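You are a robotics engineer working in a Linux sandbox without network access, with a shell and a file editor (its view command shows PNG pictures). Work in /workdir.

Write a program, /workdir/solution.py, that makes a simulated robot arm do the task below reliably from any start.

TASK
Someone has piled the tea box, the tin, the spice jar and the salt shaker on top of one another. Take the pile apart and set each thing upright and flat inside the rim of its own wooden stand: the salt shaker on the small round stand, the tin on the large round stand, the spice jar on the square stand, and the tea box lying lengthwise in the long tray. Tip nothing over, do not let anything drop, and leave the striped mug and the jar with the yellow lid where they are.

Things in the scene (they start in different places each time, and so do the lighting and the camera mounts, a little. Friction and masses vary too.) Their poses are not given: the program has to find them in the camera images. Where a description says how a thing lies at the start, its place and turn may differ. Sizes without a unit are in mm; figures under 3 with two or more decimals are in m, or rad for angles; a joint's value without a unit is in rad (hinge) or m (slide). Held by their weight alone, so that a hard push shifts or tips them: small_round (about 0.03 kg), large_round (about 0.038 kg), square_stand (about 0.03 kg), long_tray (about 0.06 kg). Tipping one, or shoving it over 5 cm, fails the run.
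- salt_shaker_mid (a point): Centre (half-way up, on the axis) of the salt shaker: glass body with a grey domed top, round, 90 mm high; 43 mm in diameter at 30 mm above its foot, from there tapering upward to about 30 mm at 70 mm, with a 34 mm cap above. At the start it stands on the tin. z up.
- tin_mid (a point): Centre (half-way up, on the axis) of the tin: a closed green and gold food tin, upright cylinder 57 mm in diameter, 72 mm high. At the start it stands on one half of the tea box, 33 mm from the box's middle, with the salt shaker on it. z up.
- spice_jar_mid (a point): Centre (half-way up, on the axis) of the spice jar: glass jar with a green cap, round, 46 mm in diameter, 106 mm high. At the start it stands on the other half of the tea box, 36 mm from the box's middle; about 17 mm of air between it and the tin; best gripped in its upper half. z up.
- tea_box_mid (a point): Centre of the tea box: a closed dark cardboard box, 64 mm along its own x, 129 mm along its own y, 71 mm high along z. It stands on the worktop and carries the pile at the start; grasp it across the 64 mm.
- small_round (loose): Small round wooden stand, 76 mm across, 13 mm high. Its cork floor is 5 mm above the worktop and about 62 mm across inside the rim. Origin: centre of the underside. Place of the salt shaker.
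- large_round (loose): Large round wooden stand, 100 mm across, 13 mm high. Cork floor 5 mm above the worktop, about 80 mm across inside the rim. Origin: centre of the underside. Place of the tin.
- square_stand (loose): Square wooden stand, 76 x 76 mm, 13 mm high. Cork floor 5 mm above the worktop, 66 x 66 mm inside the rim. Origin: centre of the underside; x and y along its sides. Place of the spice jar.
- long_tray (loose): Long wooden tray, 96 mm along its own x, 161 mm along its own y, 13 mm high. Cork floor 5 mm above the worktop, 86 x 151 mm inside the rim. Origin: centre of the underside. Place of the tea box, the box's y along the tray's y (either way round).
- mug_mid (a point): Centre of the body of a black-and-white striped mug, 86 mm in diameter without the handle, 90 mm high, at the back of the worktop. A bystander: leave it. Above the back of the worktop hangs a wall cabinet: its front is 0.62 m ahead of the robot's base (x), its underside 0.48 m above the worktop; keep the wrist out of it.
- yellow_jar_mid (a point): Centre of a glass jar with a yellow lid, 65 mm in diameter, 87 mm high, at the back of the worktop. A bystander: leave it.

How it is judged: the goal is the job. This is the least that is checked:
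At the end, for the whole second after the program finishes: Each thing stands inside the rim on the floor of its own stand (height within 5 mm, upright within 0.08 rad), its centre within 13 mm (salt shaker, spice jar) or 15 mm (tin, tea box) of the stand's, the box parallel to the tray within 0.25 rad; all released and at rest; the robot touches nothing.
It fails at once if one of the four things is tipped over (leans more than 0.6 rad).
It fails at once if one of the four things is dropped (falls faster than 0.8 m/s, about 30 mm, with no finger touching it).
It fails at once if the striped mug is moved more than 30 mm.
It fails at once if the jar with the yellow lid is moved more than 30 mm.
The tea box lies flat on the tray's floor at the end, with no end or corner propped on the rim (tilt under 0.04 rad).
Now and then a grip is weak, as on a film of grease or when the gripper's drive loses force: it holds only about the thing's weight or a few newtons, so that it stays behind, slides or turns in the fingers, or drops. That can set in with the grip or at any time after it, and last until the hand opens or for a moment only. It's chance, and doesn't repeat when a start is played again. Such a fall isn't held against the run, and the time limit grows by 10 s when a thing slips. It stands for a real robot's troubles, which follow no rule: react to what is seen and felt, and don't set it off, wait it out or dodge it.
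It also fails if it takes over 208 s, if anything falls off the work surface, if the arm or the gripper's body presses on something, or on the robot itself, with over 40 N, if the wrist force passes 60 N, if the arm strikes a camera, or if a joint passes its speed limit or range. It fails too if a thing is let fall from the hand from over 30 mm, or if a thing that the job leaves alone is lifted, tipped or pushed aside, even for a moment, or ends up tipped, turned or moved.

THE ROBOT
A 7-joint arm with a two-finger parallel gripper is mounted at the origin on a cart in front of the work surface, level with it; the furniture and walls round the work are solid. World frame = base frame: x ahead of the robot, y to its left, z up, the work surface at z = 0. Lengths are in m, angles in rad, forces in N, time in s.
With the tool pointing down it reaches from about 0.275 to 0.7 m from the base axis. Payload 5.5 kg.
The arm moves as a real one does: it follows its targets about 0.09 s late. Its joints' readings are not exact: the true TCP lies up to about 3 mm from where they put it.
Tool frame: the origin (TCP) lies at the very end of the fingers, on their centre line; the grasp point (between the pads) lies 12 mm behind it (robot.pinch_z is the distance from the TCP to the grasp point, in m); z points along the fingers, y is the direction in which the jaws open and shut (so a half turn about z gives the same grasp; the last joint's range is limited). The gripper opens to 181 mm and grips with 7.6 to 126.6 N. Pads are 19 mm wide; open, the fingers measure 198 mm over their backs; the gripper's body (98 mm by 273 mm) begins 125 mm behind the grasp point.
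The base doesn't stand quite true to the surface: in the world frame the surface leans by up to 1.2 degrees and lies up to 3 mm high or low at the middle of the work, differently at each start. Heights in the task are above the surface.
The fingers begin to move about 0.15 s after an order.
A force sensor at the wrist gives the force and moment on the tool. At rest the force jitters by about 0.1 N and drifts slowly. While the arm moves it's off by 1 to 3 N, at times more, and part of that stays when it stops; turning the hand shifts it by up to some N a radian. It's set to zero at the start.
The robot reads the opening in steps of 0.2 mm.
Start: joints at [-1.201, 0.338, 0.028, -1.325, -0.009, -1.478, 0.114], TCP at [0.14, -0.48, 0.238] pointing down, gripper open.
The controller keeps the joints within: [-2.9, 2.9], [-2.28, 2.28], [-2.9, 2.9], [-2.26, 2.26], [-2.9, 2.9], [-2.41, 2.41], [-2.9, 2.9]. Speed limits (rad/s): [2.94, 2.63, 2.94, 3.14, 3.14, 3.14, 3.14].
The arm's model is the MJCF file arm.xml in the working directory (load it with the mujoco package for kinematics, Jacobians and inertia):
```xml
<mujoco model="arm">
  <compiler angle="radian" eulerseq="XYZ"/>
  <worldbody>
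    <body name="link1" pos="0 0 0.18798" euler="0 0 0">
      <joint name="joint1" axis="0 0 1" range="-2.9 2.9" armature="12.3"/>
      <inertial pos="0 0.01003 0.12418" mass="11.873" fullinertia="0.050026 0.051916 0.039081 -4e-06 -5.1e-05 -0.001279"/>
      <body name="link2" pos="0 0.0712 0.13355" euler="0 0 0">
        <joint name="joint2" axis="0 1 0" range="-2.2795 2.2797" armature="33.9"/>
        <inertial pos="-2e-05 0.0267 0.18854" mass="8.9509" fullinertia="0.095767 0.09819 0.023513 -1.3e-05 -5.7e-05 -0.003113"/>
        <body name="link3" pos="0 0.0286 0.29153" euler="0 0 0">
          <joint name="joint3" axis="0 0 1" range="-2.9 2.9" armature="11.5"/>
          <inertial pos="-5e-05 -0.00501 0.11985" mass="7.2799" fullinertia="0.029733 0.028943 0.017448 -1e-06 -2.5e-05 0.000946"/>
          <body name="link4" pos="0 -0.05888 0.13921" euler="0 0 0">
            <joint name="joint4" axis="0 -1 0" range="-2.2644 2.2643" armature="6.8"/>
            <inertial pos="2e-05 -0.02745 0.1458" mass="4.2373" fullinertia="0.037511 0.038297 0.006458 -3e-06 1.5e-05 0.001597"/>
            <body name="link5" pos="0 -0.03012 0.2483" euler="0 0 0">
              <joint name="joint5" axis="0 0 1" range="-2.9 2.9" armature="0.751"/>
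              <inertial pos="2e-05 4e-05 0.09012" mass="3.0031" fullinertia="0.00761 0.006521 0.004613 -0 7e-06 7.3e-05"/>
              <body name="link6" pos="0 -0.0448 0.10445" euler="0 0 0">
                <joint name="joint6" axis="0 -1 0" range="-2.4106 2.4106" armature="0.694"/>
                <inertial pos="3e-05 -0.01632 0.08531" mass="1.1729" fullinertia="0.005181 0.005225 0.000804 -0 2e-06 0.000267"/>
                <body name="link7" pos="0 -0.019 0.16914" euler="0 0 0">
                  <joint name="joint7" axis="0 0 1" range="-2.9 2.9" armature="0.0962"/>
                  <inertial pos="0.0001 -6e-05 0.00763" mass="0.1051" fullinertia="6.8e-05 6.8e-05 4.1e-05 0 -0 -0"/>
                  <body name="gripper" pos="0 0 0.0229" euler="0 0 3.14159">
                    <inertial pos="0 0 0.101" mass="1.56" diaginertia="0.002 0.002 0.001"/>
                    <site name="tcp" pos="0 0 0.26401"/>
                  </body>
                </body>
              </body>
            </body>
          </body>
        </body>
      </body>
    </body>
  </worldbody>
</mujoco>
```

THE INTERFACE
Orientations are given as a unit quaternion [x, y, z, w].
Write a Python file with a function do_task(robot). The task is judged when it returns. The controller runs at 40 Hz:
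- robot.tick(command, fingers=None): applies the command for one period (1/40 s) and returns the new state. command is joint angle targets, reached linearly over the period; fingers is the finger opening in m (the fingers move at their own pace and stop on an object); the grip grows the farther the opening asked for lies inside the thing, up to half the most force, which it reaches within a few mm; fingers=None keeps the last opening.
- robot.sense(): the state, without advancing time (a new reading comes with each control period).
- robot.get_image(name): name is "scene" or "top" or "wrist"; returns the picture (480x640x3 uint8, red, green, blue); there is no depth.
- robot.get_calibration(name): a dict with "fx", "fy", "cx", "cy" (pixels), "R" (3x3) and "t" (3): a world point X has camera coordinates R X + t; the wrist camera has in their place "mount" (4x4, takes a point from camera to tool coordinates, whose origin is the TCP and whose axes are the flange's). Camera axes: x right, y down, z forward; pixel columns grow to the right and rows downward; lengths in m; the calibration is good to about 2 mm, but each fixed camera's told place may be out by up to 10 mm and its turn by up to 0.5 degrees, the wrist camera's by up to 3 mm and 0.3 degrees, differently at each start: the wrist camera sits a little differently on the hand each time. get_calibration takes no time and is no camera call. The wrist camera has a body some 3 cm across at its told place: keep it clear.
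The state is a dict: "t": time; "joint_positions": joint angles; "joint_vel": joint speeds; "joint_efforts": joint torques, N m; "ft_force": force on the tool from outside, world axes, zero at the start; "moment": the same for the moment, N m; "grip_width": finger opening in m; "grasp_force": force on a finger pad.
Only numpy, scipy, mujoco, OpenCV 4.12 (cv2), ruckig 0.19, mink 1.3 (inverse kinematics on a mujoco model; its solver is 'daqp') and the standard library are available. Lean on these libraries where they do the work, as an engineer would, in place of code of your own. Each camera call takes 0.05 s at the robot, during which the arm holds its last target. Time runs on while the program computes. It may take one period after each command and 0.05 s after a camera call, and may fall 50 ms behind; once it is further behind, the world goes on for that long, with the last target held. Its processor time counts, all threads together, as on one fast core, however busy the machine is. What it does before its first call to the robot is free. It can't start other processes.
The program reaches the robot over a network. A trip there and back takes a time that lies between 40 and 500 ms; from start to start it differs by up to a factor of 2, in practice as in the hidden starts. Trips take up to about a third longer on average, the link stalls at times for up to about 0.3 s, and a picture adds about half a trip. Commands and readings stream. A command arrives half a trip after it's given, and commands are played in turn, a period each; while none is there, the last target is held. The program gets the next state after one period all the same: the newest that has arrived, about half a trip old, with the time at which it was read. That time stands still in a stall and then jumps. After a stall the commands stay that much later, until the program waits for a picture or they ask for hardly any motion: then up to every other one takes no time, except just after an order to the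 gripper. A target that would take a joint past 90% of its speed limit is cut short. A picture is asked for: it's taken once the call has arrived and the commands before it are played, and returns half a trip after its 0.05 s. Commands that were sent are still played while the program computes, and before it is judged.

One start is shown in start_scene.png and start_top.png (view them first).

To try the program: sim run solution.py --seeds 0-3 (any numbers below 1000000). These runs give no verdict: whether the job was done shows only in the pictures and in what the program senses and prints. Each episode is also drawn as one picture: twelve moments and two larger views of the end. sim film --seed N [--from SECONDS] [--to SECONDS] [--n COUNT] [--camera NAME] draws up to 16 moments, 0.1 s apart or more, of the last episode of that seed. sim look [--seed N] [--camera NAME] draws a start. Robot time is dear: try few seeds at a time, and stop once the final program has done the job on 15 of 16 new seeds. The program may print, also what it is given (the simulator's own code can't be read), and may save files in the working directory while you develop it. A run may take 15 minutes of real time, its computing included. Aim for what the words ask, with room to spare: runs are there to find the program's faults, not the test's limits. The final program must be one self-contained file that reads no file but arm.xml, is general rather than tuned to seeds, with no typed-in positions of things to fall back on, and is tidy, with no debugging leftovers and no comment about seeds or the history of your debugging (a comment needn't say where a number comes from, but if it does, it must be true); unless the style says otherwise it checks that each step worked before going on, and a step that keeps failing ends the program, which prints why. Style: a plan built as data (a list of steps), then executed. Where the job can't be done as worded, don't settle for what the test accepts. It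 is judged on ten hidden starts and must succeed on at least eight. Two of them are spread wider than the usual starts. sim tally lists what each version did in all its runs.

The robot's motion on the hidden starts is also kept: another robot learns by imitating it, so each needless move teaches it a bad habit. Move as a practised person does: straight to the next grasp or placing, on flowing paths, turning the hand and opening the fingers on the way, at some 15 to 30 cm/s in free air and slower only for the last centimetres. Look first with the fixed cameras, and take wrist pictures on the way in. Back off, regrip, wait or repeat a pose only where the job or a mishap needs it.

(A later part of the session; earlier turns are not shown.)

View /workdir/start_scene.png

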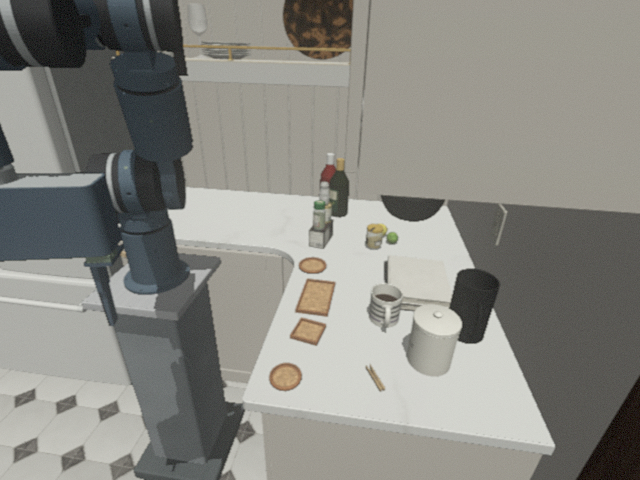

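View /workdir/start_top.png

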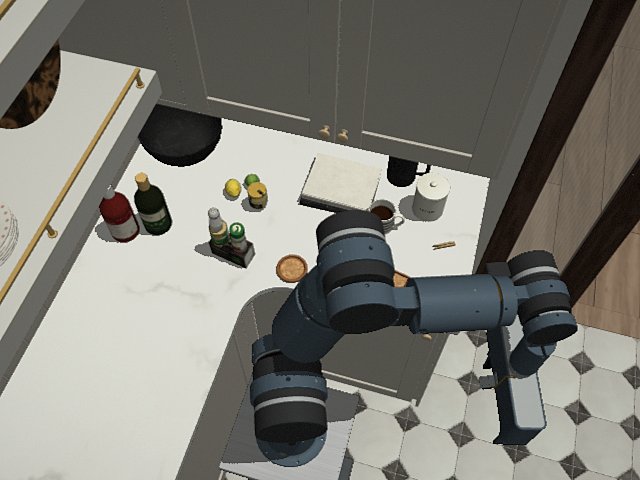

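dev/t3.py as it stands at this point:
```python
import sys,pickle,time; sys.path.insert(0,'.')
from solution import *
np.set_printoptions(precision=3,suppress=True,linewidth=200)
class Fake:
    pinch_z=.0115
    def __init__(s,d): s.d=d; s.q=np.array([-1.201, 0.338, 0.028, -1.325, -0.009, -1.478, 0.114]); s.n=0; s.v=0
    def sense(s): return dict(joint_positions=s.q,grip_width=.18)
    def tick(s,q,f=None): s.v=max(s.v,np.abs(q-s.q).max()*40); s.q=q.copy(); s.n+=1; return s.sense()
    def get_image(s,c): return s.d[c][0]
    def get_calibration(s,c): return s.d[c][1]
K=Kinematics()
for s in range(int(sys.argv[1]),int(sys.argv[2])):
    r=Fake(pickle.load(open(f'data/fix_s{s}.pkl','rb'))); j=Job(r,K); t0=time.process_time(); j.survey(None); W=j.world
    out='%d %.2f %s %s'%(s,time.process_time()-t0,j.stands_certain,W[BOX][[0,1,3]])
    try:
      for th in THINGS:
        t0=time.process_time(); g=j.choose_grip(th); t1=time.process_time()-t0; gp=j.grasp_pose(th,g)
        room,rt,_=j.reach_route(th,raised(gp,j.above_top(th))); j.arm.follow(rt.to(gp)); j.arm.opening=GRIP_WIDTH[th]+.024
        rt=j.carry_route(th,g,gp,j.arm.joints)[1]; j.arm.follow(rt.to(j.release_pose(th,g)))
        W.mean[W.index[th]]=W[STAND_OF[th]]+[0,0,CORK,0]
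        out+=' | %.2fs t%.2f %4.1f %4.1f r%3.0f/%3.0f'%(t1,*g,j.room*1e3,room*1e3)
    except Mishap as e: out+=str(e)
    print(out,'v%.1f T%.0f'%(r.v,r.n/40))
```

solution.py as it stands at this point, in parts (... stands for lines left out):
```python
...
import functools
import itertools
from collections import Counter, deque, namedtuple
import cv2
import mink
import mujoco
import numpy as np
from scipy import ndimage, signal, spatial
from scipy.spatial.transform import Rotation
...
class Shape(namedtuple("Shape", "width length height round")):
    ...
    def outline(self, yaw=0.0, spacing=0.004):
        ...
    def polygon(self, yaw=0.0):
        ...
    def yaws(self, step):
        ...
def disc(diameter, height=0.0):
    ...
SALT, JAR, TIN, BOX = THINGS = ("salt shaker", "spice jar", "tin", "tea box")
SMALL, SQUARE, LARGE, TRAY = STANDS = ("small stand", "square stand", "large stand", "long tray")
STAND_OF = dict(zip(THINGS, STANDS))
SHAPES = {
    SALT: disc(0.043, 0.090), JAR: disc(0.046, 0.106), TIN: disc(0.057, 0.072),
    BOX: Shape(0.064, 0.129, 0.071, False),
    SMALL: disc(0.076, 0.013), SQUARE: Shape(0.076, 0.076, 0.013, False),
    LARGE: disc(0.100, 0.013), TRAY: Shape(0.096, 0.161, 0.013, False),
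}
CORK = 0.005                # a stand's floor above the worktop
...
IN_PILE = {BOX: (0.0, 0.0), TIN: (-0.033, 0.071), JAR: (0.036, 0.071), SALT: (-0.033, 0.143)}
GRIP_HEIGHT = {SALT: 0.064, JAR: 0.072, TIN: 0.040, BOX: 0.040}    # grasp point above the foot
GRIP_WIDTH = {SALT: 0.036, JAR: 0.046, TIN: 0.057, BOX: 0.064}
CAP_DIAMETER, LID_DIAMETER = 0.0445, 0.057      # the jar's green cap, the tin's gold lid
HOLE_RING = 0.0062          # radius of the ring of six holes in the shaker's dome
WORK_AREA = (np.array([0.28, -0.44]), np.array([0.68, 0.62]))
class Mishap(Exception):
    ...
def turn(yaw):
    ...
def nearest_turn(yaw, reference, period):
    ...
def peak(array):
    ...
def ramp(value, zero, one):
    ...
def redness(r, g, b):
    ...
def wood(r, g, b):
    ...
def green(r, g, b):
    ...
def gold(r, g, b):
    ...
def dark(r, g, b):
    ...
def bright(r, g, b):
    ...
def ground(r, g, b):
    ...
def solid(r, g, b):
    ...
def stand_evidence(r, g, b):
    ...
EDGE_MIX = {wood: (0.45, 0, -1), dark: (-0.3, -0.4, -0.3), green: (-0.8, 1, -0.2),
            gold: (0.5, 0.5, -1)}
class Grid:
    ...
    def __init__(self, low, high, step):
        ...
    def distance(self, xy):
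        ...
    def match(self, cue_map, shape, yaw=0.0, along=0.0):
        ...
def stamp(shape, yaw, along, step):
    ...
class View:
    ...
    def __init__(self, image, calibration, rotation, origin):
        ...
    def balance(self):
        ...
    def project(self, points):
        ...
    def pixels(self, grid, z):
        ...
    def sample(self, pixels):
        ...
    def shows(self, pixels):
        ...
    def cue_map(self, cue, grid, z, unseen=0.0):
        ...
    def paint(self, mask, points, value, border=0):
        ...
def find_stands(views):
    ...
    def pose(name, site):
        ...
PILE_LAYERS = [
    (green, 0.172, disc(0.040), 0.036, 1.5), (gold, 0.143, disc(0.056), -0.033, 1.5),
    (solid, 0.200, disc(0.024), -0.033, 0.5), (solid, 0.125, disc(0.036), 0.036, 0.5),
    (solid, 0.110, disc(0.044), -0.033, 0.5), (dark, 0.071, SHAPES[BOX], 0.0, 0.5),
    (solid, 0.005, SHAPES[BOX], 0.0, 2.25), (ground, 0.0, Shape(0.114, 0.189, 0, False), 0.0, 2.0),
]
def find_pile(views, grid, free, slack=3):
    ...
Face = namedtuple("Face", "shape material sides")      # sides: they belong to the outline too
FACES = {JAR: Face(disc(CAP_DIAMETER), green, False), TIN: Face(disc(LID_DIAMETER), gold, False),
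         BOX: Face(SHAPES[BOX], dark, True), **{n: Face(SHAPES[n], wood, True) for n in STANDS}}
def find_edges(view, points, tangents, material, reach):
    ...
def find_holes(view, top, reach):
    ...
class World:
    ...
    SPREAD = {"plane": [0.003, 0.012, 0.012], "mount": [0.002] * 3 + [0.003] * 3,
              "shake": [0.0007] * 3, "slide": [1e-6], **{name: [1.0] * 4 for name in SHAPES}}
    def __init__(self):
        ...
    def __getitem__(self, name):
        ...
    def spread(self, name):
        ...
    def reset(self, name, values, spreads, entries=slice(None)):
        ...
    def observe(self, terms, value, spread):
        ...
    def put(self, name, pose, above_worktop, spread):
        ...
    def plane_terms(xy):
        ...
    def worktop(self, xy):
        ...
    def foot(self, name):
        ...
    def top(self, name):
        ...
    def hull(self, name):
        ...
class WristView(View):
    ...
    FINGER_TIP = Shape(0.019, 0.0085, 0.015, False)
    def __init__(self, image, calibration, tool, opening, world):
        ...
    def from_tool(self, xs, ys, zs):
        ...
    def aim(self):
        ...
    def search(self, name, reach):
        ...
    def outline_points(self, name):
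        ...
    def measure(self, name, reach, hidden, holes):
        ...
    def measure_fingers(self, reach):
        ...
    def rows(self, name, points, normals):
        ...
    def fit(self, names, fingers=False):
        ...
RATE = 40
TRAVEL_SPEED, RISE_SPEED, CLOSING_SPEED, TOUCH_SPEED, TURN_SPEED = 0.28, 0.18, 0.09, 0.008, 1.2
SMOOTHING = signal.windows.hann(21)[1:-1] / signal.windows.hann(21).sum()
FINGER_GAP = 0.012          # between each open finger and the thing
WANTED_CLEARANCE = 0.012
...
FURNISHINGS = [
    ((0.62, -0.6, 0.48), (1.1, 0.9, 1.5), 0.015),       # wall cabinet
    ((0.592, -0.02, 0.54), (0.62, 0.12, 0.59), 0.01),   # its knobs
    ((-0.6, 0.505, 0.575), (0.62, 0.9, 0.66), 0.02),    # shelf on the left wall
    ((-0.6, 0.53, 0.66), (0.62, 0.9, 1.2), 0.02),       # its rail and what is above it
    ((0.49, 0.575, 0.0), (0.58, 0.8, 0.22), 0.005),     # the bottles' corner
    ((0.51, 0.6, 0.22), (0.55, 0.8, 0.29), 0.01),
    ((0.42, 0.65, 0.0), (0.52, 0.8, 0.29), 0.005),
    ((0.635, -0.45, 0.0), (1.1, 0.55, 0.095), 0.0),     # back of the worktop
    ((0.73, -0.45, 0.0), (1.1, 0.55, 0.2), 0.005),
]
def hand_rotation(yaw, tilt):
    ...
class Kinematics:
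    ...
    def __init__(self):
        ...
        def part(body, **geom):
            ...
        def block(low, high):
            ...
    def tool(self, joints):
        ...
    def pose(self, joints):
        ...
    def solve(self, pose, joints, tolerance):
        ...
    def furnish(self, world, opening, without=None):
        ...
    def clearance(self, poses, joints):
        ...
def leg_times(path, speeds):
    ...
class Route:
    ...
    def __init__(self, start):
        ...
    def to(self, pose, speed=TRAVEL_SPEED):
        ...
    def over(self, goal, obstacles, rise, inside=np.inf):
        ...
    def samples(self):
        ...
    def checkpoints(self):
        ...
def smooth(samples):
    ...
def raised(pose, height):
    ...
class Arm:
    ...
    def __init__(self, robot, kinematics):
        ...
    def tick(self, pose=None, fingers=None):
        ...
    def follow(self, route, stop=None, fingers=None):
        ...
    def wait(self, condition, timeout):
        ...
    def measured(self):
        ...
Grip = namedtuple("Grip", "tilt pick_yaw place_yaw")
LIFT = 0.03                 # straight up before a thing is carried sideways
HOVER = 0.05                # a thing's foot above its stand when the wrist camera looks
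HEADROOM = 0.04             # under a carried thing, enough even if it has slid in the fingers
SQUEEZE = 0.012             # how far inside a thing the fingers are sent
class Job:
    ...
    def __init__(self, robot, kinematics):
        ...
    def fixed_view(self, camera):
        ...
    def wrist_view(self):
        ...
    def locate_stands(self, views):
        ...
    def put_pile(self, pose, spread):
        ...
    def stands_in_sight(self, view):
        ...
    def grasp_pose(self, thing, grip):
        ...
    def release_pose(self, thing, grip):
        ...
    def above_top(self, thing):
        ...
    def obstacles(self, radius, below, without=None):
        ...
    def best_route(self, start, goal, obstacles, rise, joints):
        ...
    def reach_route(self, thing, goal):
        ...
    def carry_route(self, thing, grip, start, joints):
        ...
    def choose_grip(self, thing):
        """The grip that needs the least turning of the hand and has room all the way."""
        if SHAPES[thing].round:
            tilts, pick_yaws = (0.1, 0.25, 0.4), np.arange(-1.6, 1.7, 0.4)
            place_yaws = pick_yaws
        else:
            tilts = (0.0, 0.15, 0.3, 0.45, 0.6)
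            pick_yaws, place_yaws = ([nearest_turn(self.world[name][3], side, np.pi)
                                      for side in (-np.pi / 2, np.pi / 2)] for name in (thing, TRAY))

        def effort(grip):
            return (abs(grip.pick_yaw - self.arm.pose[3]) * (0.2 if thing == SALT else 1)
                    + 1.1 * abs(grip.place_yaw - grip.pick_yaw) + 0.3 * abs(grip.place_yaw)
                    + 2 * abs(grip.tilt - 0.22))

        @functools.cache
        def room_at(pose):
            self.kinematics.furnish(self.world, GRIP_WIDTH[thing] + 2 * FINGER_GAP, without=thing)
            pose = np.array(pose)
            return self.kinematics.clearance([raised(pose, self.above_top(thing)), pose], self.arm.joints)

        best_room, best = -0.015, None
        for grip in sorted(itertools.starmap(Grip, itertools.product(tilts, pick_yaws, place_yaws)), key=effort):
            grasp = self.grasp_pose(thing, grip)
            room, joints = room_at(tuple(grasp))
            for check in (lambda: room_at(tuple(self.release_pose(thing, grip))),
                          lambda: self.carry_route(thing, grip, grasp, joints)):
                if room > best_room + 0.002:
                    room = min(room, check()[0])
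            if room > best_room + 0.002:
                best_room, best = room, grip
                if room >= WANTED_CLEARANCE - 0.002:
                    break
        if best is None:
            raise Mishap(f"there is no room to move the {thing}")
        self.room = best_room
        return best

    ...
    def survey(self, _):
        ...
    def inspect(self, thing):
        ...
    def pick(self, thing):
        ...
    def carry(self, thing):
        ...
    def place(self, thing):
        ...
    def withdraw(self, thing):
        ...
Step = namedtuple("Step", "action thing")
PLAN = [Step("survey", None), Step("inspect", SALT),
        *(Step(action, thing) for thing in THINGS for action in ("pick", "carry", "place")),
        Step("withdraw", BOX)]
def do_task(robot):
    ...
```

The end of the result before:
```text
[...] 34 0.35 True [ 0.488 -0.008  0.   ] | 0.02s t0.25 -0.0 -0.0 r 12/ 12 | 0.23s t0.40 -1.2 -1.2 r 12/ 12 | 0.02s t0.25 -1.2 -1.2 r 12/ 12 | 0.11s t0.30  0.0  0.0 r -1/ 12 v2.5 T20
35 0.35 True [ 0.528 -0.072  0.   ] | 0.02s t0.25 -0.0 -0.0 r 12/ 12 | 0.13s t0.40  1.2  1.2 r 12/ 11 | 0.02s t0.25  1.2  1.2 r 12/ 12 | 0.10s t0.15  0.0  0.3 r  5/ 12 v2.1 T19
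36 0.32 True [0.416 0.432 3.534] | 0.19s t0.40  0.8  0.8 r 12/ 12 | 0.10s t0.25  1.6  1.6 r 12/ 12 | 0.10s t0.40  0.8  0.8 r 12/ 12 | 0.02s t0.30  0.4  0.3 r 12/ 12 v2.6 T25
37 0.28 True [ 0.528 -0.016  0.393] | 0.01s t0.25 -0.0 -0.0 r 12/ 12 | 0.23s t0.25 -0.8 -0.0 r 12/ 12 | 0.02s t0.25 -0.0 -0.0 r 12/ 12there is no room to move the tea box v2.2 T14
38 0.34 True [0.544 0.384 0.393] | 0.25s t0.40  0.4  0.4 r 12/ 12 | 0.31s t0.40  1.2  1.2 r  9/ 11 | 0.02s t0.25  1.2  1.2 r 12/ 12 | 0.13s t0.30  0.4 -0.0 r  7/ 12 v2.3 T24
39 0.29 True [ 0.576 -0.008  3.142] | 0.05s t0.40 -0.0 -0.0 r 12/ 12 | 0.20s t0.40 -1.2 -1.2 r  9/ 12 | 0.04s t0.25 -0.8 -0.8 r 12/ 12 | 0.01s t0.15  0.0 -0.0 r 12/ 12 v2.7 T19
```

```bash
cd /workdir; sed -i 's/nearest_turn(self.world\[name\]\[3\], side, np.pi)/nearest_turn(self.world[name][3] + np.pi \/ 2, side, np.pi)/' solution.py
python - <<'E'
s=open('dev/t3.py').read()
s=s.replace("s.v=max(s.v,np.abs(q-s.q).max()*40)","s.v=np.maximum(s.v,np.abs(q-s.q)*40)").replace("'v%.1f T%.0f'%(r.v,r.n/40)","r.v.round(1),'T%.0f'%(r.n/40)")
s=s.replace("K=Kinematics()","""K=Kinematics()
def why(poses,q):
    best=(1,)
    for i,p in enumerate(poses):
        q2=K.solve(p,q,.003)
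        if q2 is None: return 'reach'
        q=q2;K.tool(q);mujoco.mj_collision(K.model,K.data);c=K.data.contact
        for d,g in zip(c.dist-K.room[c.geom].sum(1),c.geom): best=min(best,(round(d*1e3),'g%d-%d'%tuple(g),i))
        best=min(best,(round(300*((K.model.jnt_range[:,1]-np.abs(q)).min()-.06)),'lim%d'%(K.model.jnt_range[:,1]-np.abs(q)).argmin(),i),(round(300*(-q[3]-.4)),'str',i)) if best!=(1,) else (99,'',0)
    return best
""")
s=s.replace("j.arm.follow(rt.to(gp));","w=why(rt.checkpoints(),j.arm.joints) if room<.009 else ''; j.arm.follow(rt.to(gp));").replace("j.arm.follow(rt.to(j.release","w=(w,why(rt.checkpoints(),j.arm.joints)) if j.room<.009 else w;j.arm.follow(rt.to(j.release").replace("room*1e3)\n","room*1e3)+str(w)\n")
open('dev/t3.py','w').write(s)
E
export OMP_NUM_THREADS=1; for i in 0 1 2 3; do python dev/t3.py ${i}0 $((i+1))0 > dev/l$i.txt 2>&1 & done; wait; cat dev/l[0-3].txt
```

```text
0 0.34 True [0.544 0.104 0.   ] | 0.04s t0.25 -0.4 -0.4 r 12/ 12 | 0.12s t0.40 -1.2 -0.4 r 12/ 12 | 0.01s t0.25 -0.4 -0.4 r 12/ 12 | 0.08s t0.30 -1.6  1.3 r  2/  2((2, 'g11-0', 9), (2, 'g11-0', 1)) [0.9 0.7 1.1 1.  0.5 0.7 2. ] T20
1 0.29 True [ 0.56  -0.088  3.534] | 0.01s t0.25 -0.0 -0.0 r 12/ 12 | 0.63s t0.40 -0.4 -0.4 r  8/ 12('', (21, 'g19-16', 1)) | 0.01s t0.25 -0.4 -0.4 r 12/ 12 | 0.17s t0.30 -1.2  1.5 r 12/ 12 [0.8 0.4 1.1 0.5 0.9 0.6 2.2] T20
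2 0.29 True [ 0.56  -0.016  3.142] | 0.07s t0.40 -0.4 -0.4 r 12/ 12 | 0.10s t0.40 -1.2 -1.2 r 12/ 12 | 0.04s t0.40 -1.2 -1.2 r 12/ 12 | 0.10s t0.60  1.6  1.5 r-10/-68((-68, 'g11-0', 16), (-72, 'g11-0', 1)) [0.8 0.6 1.1 1.  2.5 0.9 4. ] T20
3 0.30 True [ 0.576 -0.072  0.   ] | 0.04s t0.40 -0.0 -0.0 r 12/ 12 | 1.53s t0.40 -0.0 -0.0 r -4/ 12('', (15, 'g19-15', 1)) | 0.02s t0.25 -0.0 -0.0 r 12/ 12there is no room to move the tea box [0.8 0.4 1.1 0.5 0.5 0.5 0.9] T14
4 0.34 True [0.52  0.032 0.393] | 0.02s t0.25 -0.0 -0.0 r 12/ 12 | 0.16s t0.25 -0.8 -0.8 r 12/ 12 | 0.02s t0.25 -0.8 -0.8 r 12/ 12 | 0.12s t0.45 -1.2  1.3 r 12/ 12 [0.8 0.4 1.1 0.6 1.3 0.6 2.4] T20
5 0.24 True [ 0.568 -0.072  0.   ] | 0.11s t0.40 -0.0 -0.0 r 12/ 12 | 0.51s t0.40  0.8  0.8 r  7/ 12('', (7, 'g0-13', 4)) | 0.02s t0.25  0.8  0.8 r 12/ 12there is no room to move the tea box [1.  0.5 1.1 0.7 0.9 0.8 2.4] T14
6 0.30 True [0.568 0.4   0.   ] | 0.15s t0.40  0.4  0.4 r 12/ 12 | 0.46s t0.40  0.8  0.8 r  7/ 11('', (7, 'g0-13', 4)) | 0.03s t0.25  0.8  0.8 r 12/ 12there is no room to move the tea box [1.  0.6 1.1 1.  0.4 0.7 1. ] T19
7 0.34 True [ 0.472 -0.024  0.   ] | 0.04s t0.25 -0.4 -0.4 r 12/ 12 | 0.13s t0.25 -1.2 -1.2 r 12/ 12 | 0.02s t0.25 -1.2 -1.2 r 12/ 12 | 0.17s t0.15  1.6  1.8 r -2/ 12('', (-2, 'g11-0', 13)) [0.8 0.5 1.1 0.6 0.4 0.6 1.4] T20
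8 0.34 True [0.544 0.368 0.393] | 0.13s t0.40 -0.0 -0.0 r 12/ 12 | 0.31s t0.40  1.2  0.8 r  9/ 12('', (19, 'g19-15', 1)) | 0.01s t0.25  0.8  0.8 r 12/ 12there is no room to move the tea box [1.  0.6 1.1 0.8 0.4 0.5 1. ] T20
9 0.34 True [0.408 0.384 2.749] | 0.13s t0.25  0.8  0.8 r 12/ 12 | 0.02s t0.25  0.8  0.8 r 12/ 12 | 0.02s t0.25  0.8  0.8 r 12/ 12 | 0.02s t0.15  1.2  1.3 r 12/ 12 [1.1 0.6 1.1 0.7 0.4 0.5 0.9] T23
10 0.39 True [0.536 0.4   3.142] | 0.22s t0.40  0.8  0.8 r 10/ 10 | 0.11s t0.40  1.2  0.8 r 12/ 11 | 0.10s t0.40  0.8  0.8 r 12/ 12 | 0.09s t0.15  1.6  1.5 r 10/ 10 [1.  0.6 1.1 1.  0.4 0.6 1.3] T24
11 0.34 True [0.36  0.376 3.534] | 0.05s t0.25  0.4  0.4 r 12/ 12 | 0.35s t0.40  1.6  0.8 r 12/ 12 | 0.02s t0.25  0.8  0.8 r 12/ 12 | 0.02s t0.15  2.0  1.3 r 12/ 12 [1.4 0.6 1.1 0.8 0.4 0.5 1.1] T24
12 0.34 True [ 0.512 -0.04   3.142] | 0.02s t0.25 -0.0 -0.0 r 12/ 12 | 0.14s t0.40 -1.2 -1.2 r 12/ 12 | 0.02s t0.25 -1.2 -1.2 r 12/ 12 | 0.12s t0.15 -1.6  1.3 r 12/ 12 [0.8 0.5 1.1 0.6 0.4 0.6 1.3] T19
13 0.34 True [0.536 0.4   0.   ] | 0.07s t0.25  0.4  0.4 r 12/ 12 | 0.74s t0.40  0.8  0.8 r  8/ 12('', (16, 'g0-13', 4)) | 0.02s t0.25  0.8  0.8 r 12/ 12 | 0.08s t0.15  1.6  1.6 r 10/ 10 [0.9 0.5 1.1 0.7 0.4 0.5 0.8] T25
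14 0.31 True [0.512 0.464 0.393] | 0.24s t0.40  0.8  0.8 r 12/ 12 | 0.38s t0.40  1.2  1.2 r  9/ 11('', (11, 'g11-2', 1)) | 0.02s t0.25  1.2  1.2 r 12/ 12there is no room to move the tea box [1.  0.6 1.1 0.9 0.4 0.5 0.9] T20
15 0.30 True [0.4   0.336 0.   ] | 0.02s t0.25 -0.0 -0.0 r 12/ 12 | 0.13s t0.25  1.2  1.2 r 12/ 12 | 0.08s t0.25  0.8  0.8 r 12/ 12 | 0.02s t0.15  1.6  1.5 r 12/ 12 [1.2 0.6 1.1 0.7 0.4 0.5 1.7] T23
16 0.30 True [0.504 0.024 0.393] | 0.01s t0.25 -0.0 -0.0 r 12/ 12 | 0.14s t0.25 -0.8 -0.8 r 12/ 12 | 0.01s t0.25 -0.8 -0.8 r 12/ 12 | 0.07s t0.15 -1.2  1.3 r 12/ 12 [0.9 0.4 1.1 0.6 0.5 0.5 1.9] T19
17 0.31 True [0.48  0.376 2.749] | 0.12s t0.25  0.8  0.8 r 12/ 12 | 0.02s t0.25  0.8  0.8 r 12/ 12 | 0.02s t0.25  0.8  0.8 r 12/ 12 | 0.09s t0.15  1.2 -1.6 r 12/ 12 [1.  0.6 1.1 0.7 0.4 0.5 1.2] T25
18 0.30 True [ 0.488 -0.088  3.142] | 0.31s t0.40  0.4  0.8 r  9/ 12 | 0.10s t0.40  1.2  1.2 r 12/-205(-205, 'g16-20', 1) | 0.02s t0.25  0.8  0.8 r 12/ 12 | 0.16s t0.15  1.6  1.6 r -4/ 12('', (-4, 'g11-0', 14)) [0.9 0.7 1.1 0.9 0.4 0.7 1.6] T19
19 0.31 True [ 0.488 -0.024  5.89 ] | 0.02s t0.25 -0.0 -0.0 r 12/ 12 | 0.12s t0.25  0.8  0.8 r 12/ 12 | 0.01s t0.25  0.8  0.8 r 12/ 12 | 0.05s t0.30  1.2  1.6 r 12/ 12 [0.8 0.5 1.1 0.8 0.5 0.5 2. ] T18
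20 0.37 True [0.512 0.408 2.749] | 0.24s t0.40  0.8  0.8 r 12/ 12 | 0.01s t0.25  0.8  0.8 r 12/ 12 | 0.07s t0.40  0.8  0.8 r 12/ 12there is no room to move the tea box [1.  0.6 1.1 0.7 0.4 0.5 0.9] T19
21 0.24 True [0.408 0.472 0.   ] | 0.10s t0.40  0.4  0.4 r 12/ 12 | 0.21s t0.40  1.6  1.2 r 11/ 12 | 0.02s t0.25  1.2  1.2 r 12/ 12 | 0.10s t0.45  1.6 -1.6 r 12/ 12 [1.4 0.6 1.1 0.9 1.3 0.6 2.5] T27
22 0.23 True [ 0.496 -0.088  0.   ] | 0.01s t0.25 -0.0 -0.0 r 12/ 12 | 0.13s t0.40  1.2  1.2 r 12/ 12 | 0.08s t0.25  0.8  0.8 r 12/ 12 | 0.11s t0.15  1.6  1.8 r-11/  7((7, 'g11-1', 11), (-8, 'g11-2', 14)) [0.8 0.8 1.1 1.1 0.4 0.7 1.4] T20
23 0.24 True [0.552 0.28  2.749] | 0.09s t0.40 -0.0 -0.0 r 12/ 12 | 0.12s t0.40  1.2  1.2 r 12/ 12 | 0.03s t0.25  0.8  0.8 r 12/ 12 | 0.02s t0.15  1.2  1.5 r 12/ 12 [1.  0.6 1.1 0.7 0.6 0.5 1.7] T23
24 0.30 True [ 0.496 -0.096  5.89 ] | 0.02s t0.25 -0.0 -0.0 r 12/ 12 | 0.10s t0.25  0.8  0.8 r 12/ 12 | 0.02s t0.25  0.8  0.8 r 12/ 12 | 0.06s t0.30  1.2  1.3 r 12/ 12 [0.8 0.5 1.1 0.8 0.4 0.5 1.1] T19
25 0.29 True [0.488 0.432 0.   ] | 0.11s t0.25  0.8  0.8 r 12/ 12 | 0.09s t0.40  1.2  1.2 r 12/ 12 | 0.01s t0.25  1.2  1.2 r 12/ 12 | 0.07s t0.30  1.6 -1.6 r 12/ 12 [1.  0.6 1.1 0.7 0.5 0.5 1.6] T25
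26 0.31 True [0.56  0.272 0.   ] | 0.16s t0.40 -0.0 -0.0 r 12/ 12 | 0.68s t0.40  0.8  0.8 r  8/-157((-157, 'g0-13', 15), (10, 'g0-13', 3)) | 0.02s t0.25  0.8  0.8 r 12/ 12there is no room to move the tea box [0.9 0.6 1.1 0.9 0.5 0.5 0.9] T18
27 0.35 True [0.56  0.088 0.   ] | 0.10s t0.40 -0.0 -0.0 r 12/ 12 | 0.93s t0.40  0.8  0.8 r  8/ 12('', (10, 'g0-13', 3)) | 0.02s t0.25  0.8  0.8 r 12/ 12there is no room to move the tea box [1.1 0.5 1.1 0.6 1.2 0.6 2.9] T15
28 0.35 True [0.432 0.36  5.89 ] | 0.02s t0.25 -0.0 -0.0 r 12/ 12 | 0.12s t0.25  0.8  0.8 r 12/ 12 | 0.09s t0.25  0.4  0.4 r 12/ 12 | 0.16s t0.15  1.2 -1.3 r 12/ 12 [1.2 0.6 1.1 0.7 0.4 0.6 1.2] T25
29 0.35 True [ 0.552 -0.064  5.89 ] | 0.04s t0.25 -0.0 -0.0 r 12/ 12 | 0.47s t0.40  0.4  0.4 r  8/ 12('', (21, 'g19-15', 1)) | 0.02s t0.25  0.4  0.4 r 12/ 12 | 0.14s t0.45  1.2  1.8 r  3/ 10('', (7, 'g11-0', 1)) [0.9 0.5 1.1 0.5 0.7 0.5 1.8] T19
30 0.32 True [0.392 0.384 3.534] | 0.09s t0.25  0.8  0.8 r 12/ 12 | 0.13s t0.25  1.6  1.2 r 12/ 12 | 0.03s t0.25  0.8  0.8 r 12/ 12 | 0.08s t0.60  2.0  1.3 r-12/ 12('', (-8, 'g11-0', 12)) [1.2 0.6 1.1 0.8 0.4 0.6 1.1] T26
31 0.24 True [0.552 0.    0.393] | 0.12s t0.40 -0.4 -0.4 r 12/ 12 | 0.10s t0.40 -1.2 -1.2 r 12/ 11 | 0.04s t0.25 -0.8 -0.8 r 12/ 12 | 0.04s t0.30 -1.2  1.3 r 12/ 12 [0.8 0.5 1.1 0.8 0.4 0.7 1.5] T19
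32 0.26 True [0.504 0.112 0.   ] | 0.01s t0.25 -0.0 -0.0 r 12/ 12 | 0.89s t0.25  0.8  0.8 r  9/ 12 | 0.01s t0.25  0.8  0.8 r 12/ 12 | 0.03s t0.30  1.6  1.6 r 10/ 12 [0.8 0.5 1.1 0.6 0.6 0.6 2.3] T19
33 0.31 True [ 0.56 -0.04  0.  ] | 0.11s t0.40 -0.0 -0.0 r 12/ 12 | 0.67s t0.40  0.8  0.8 r  8/-158((-158, 'g0-13', 12), (10, 'g0-13', 3)) | 0.01s t0.25  0.8  0.8 r 12/ 12there is no room to move the tea box [0.8 0.5 1.1 0.7 0.4 0.5 0.8] T15
34 0.35 True [ 0.488 -0.008  0.   ] | 0.02s t0.25 -0.0 -0.0 r 12/ 12 | 0.26s t0.40 -1.2 -1.2 r 12/ 12 | 0.02s t0.25 -1.2 -1.2 r 12/ 12 | 0.11s t0.30  1.6  1.6 r -5/  4((4, 'g11-1', 16), (-4, 'g11-0', 13)) [0.8 0.6 1.1 0.9 0.8 0.7 2.4] T21
35 0.31 True [ 0.528 -0.072  0.   ] | 0.02s t0.25 -0.0 -0.0 r 12/ 12 | 0.13s t0.40  1.2  1.2 r 12/ 11 | 0.02s t0.25  1.2  1.2 r 12/ 12 | 0.12s t0.15 -1.6  1.8 r -1/ -1((-1, 'g11-1', 16), (6, 'g11-1', 1)) [0.8 0.5 1.1 0.7 0.4 0.6 1.9] T21
36 0.35 True [0.416 0.432 3.534] | 0.19s t0.40  0.8  0.8 r 12/ 12 | 0.10s t0.25  1.6  1.6 r 12/ 12 | 0.11s t0.40  0.8  0.8 r 12/ 12 | 0.08s t0.45  2.0 -1.3 r  2/ 12('', (39, 'g18-13', 1)) [1.4 0.6 1.1 0.8 1.1 0.7 2.6] T26
37 0.35 True [ 0.528 -0.016  0.393] | 0.02s t0.25 -0.0 -0.0 r 12/ 12 | 0.22s t0.25 -0.8 -0.0 r 12/ 12 | 0.02s t0.25 -0.0 -0.0 r 12/ 12 | 0.07s t0.30 -1.2  1.3 r 12/ 12 [0.9 0.6 1.1 0.6 0.5 0.5 2.2] T19
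38 0.35 True [0.544 0.384 0.393] | 0.24s t0.40  0.4  0.4 r 12/ 12 | 0.28s t0.40  1.2  1.2 r  9/ 11('', (18, 'g11-0', 16)) | 0.02s t0.25  1.2  1.2 r 12/ 12there is no room to move the tea box [1.  0.6 1.1 0.8 0.4 0.5 0.9] T20
39 0.34 True [ 0.576 -0.008  3.142] | 0.07s t0.40 -0.0 -0.0 r 12/ 12 | 0.20s t0.40 -1.2 -1.2 r  9/ 12 | 0.04s t0.25 -0.8 -0.8 r 12/ 12there is no room to move the tea box [0.9 1.  1.1 1.3 1.2 0.9 2.7] T14
```

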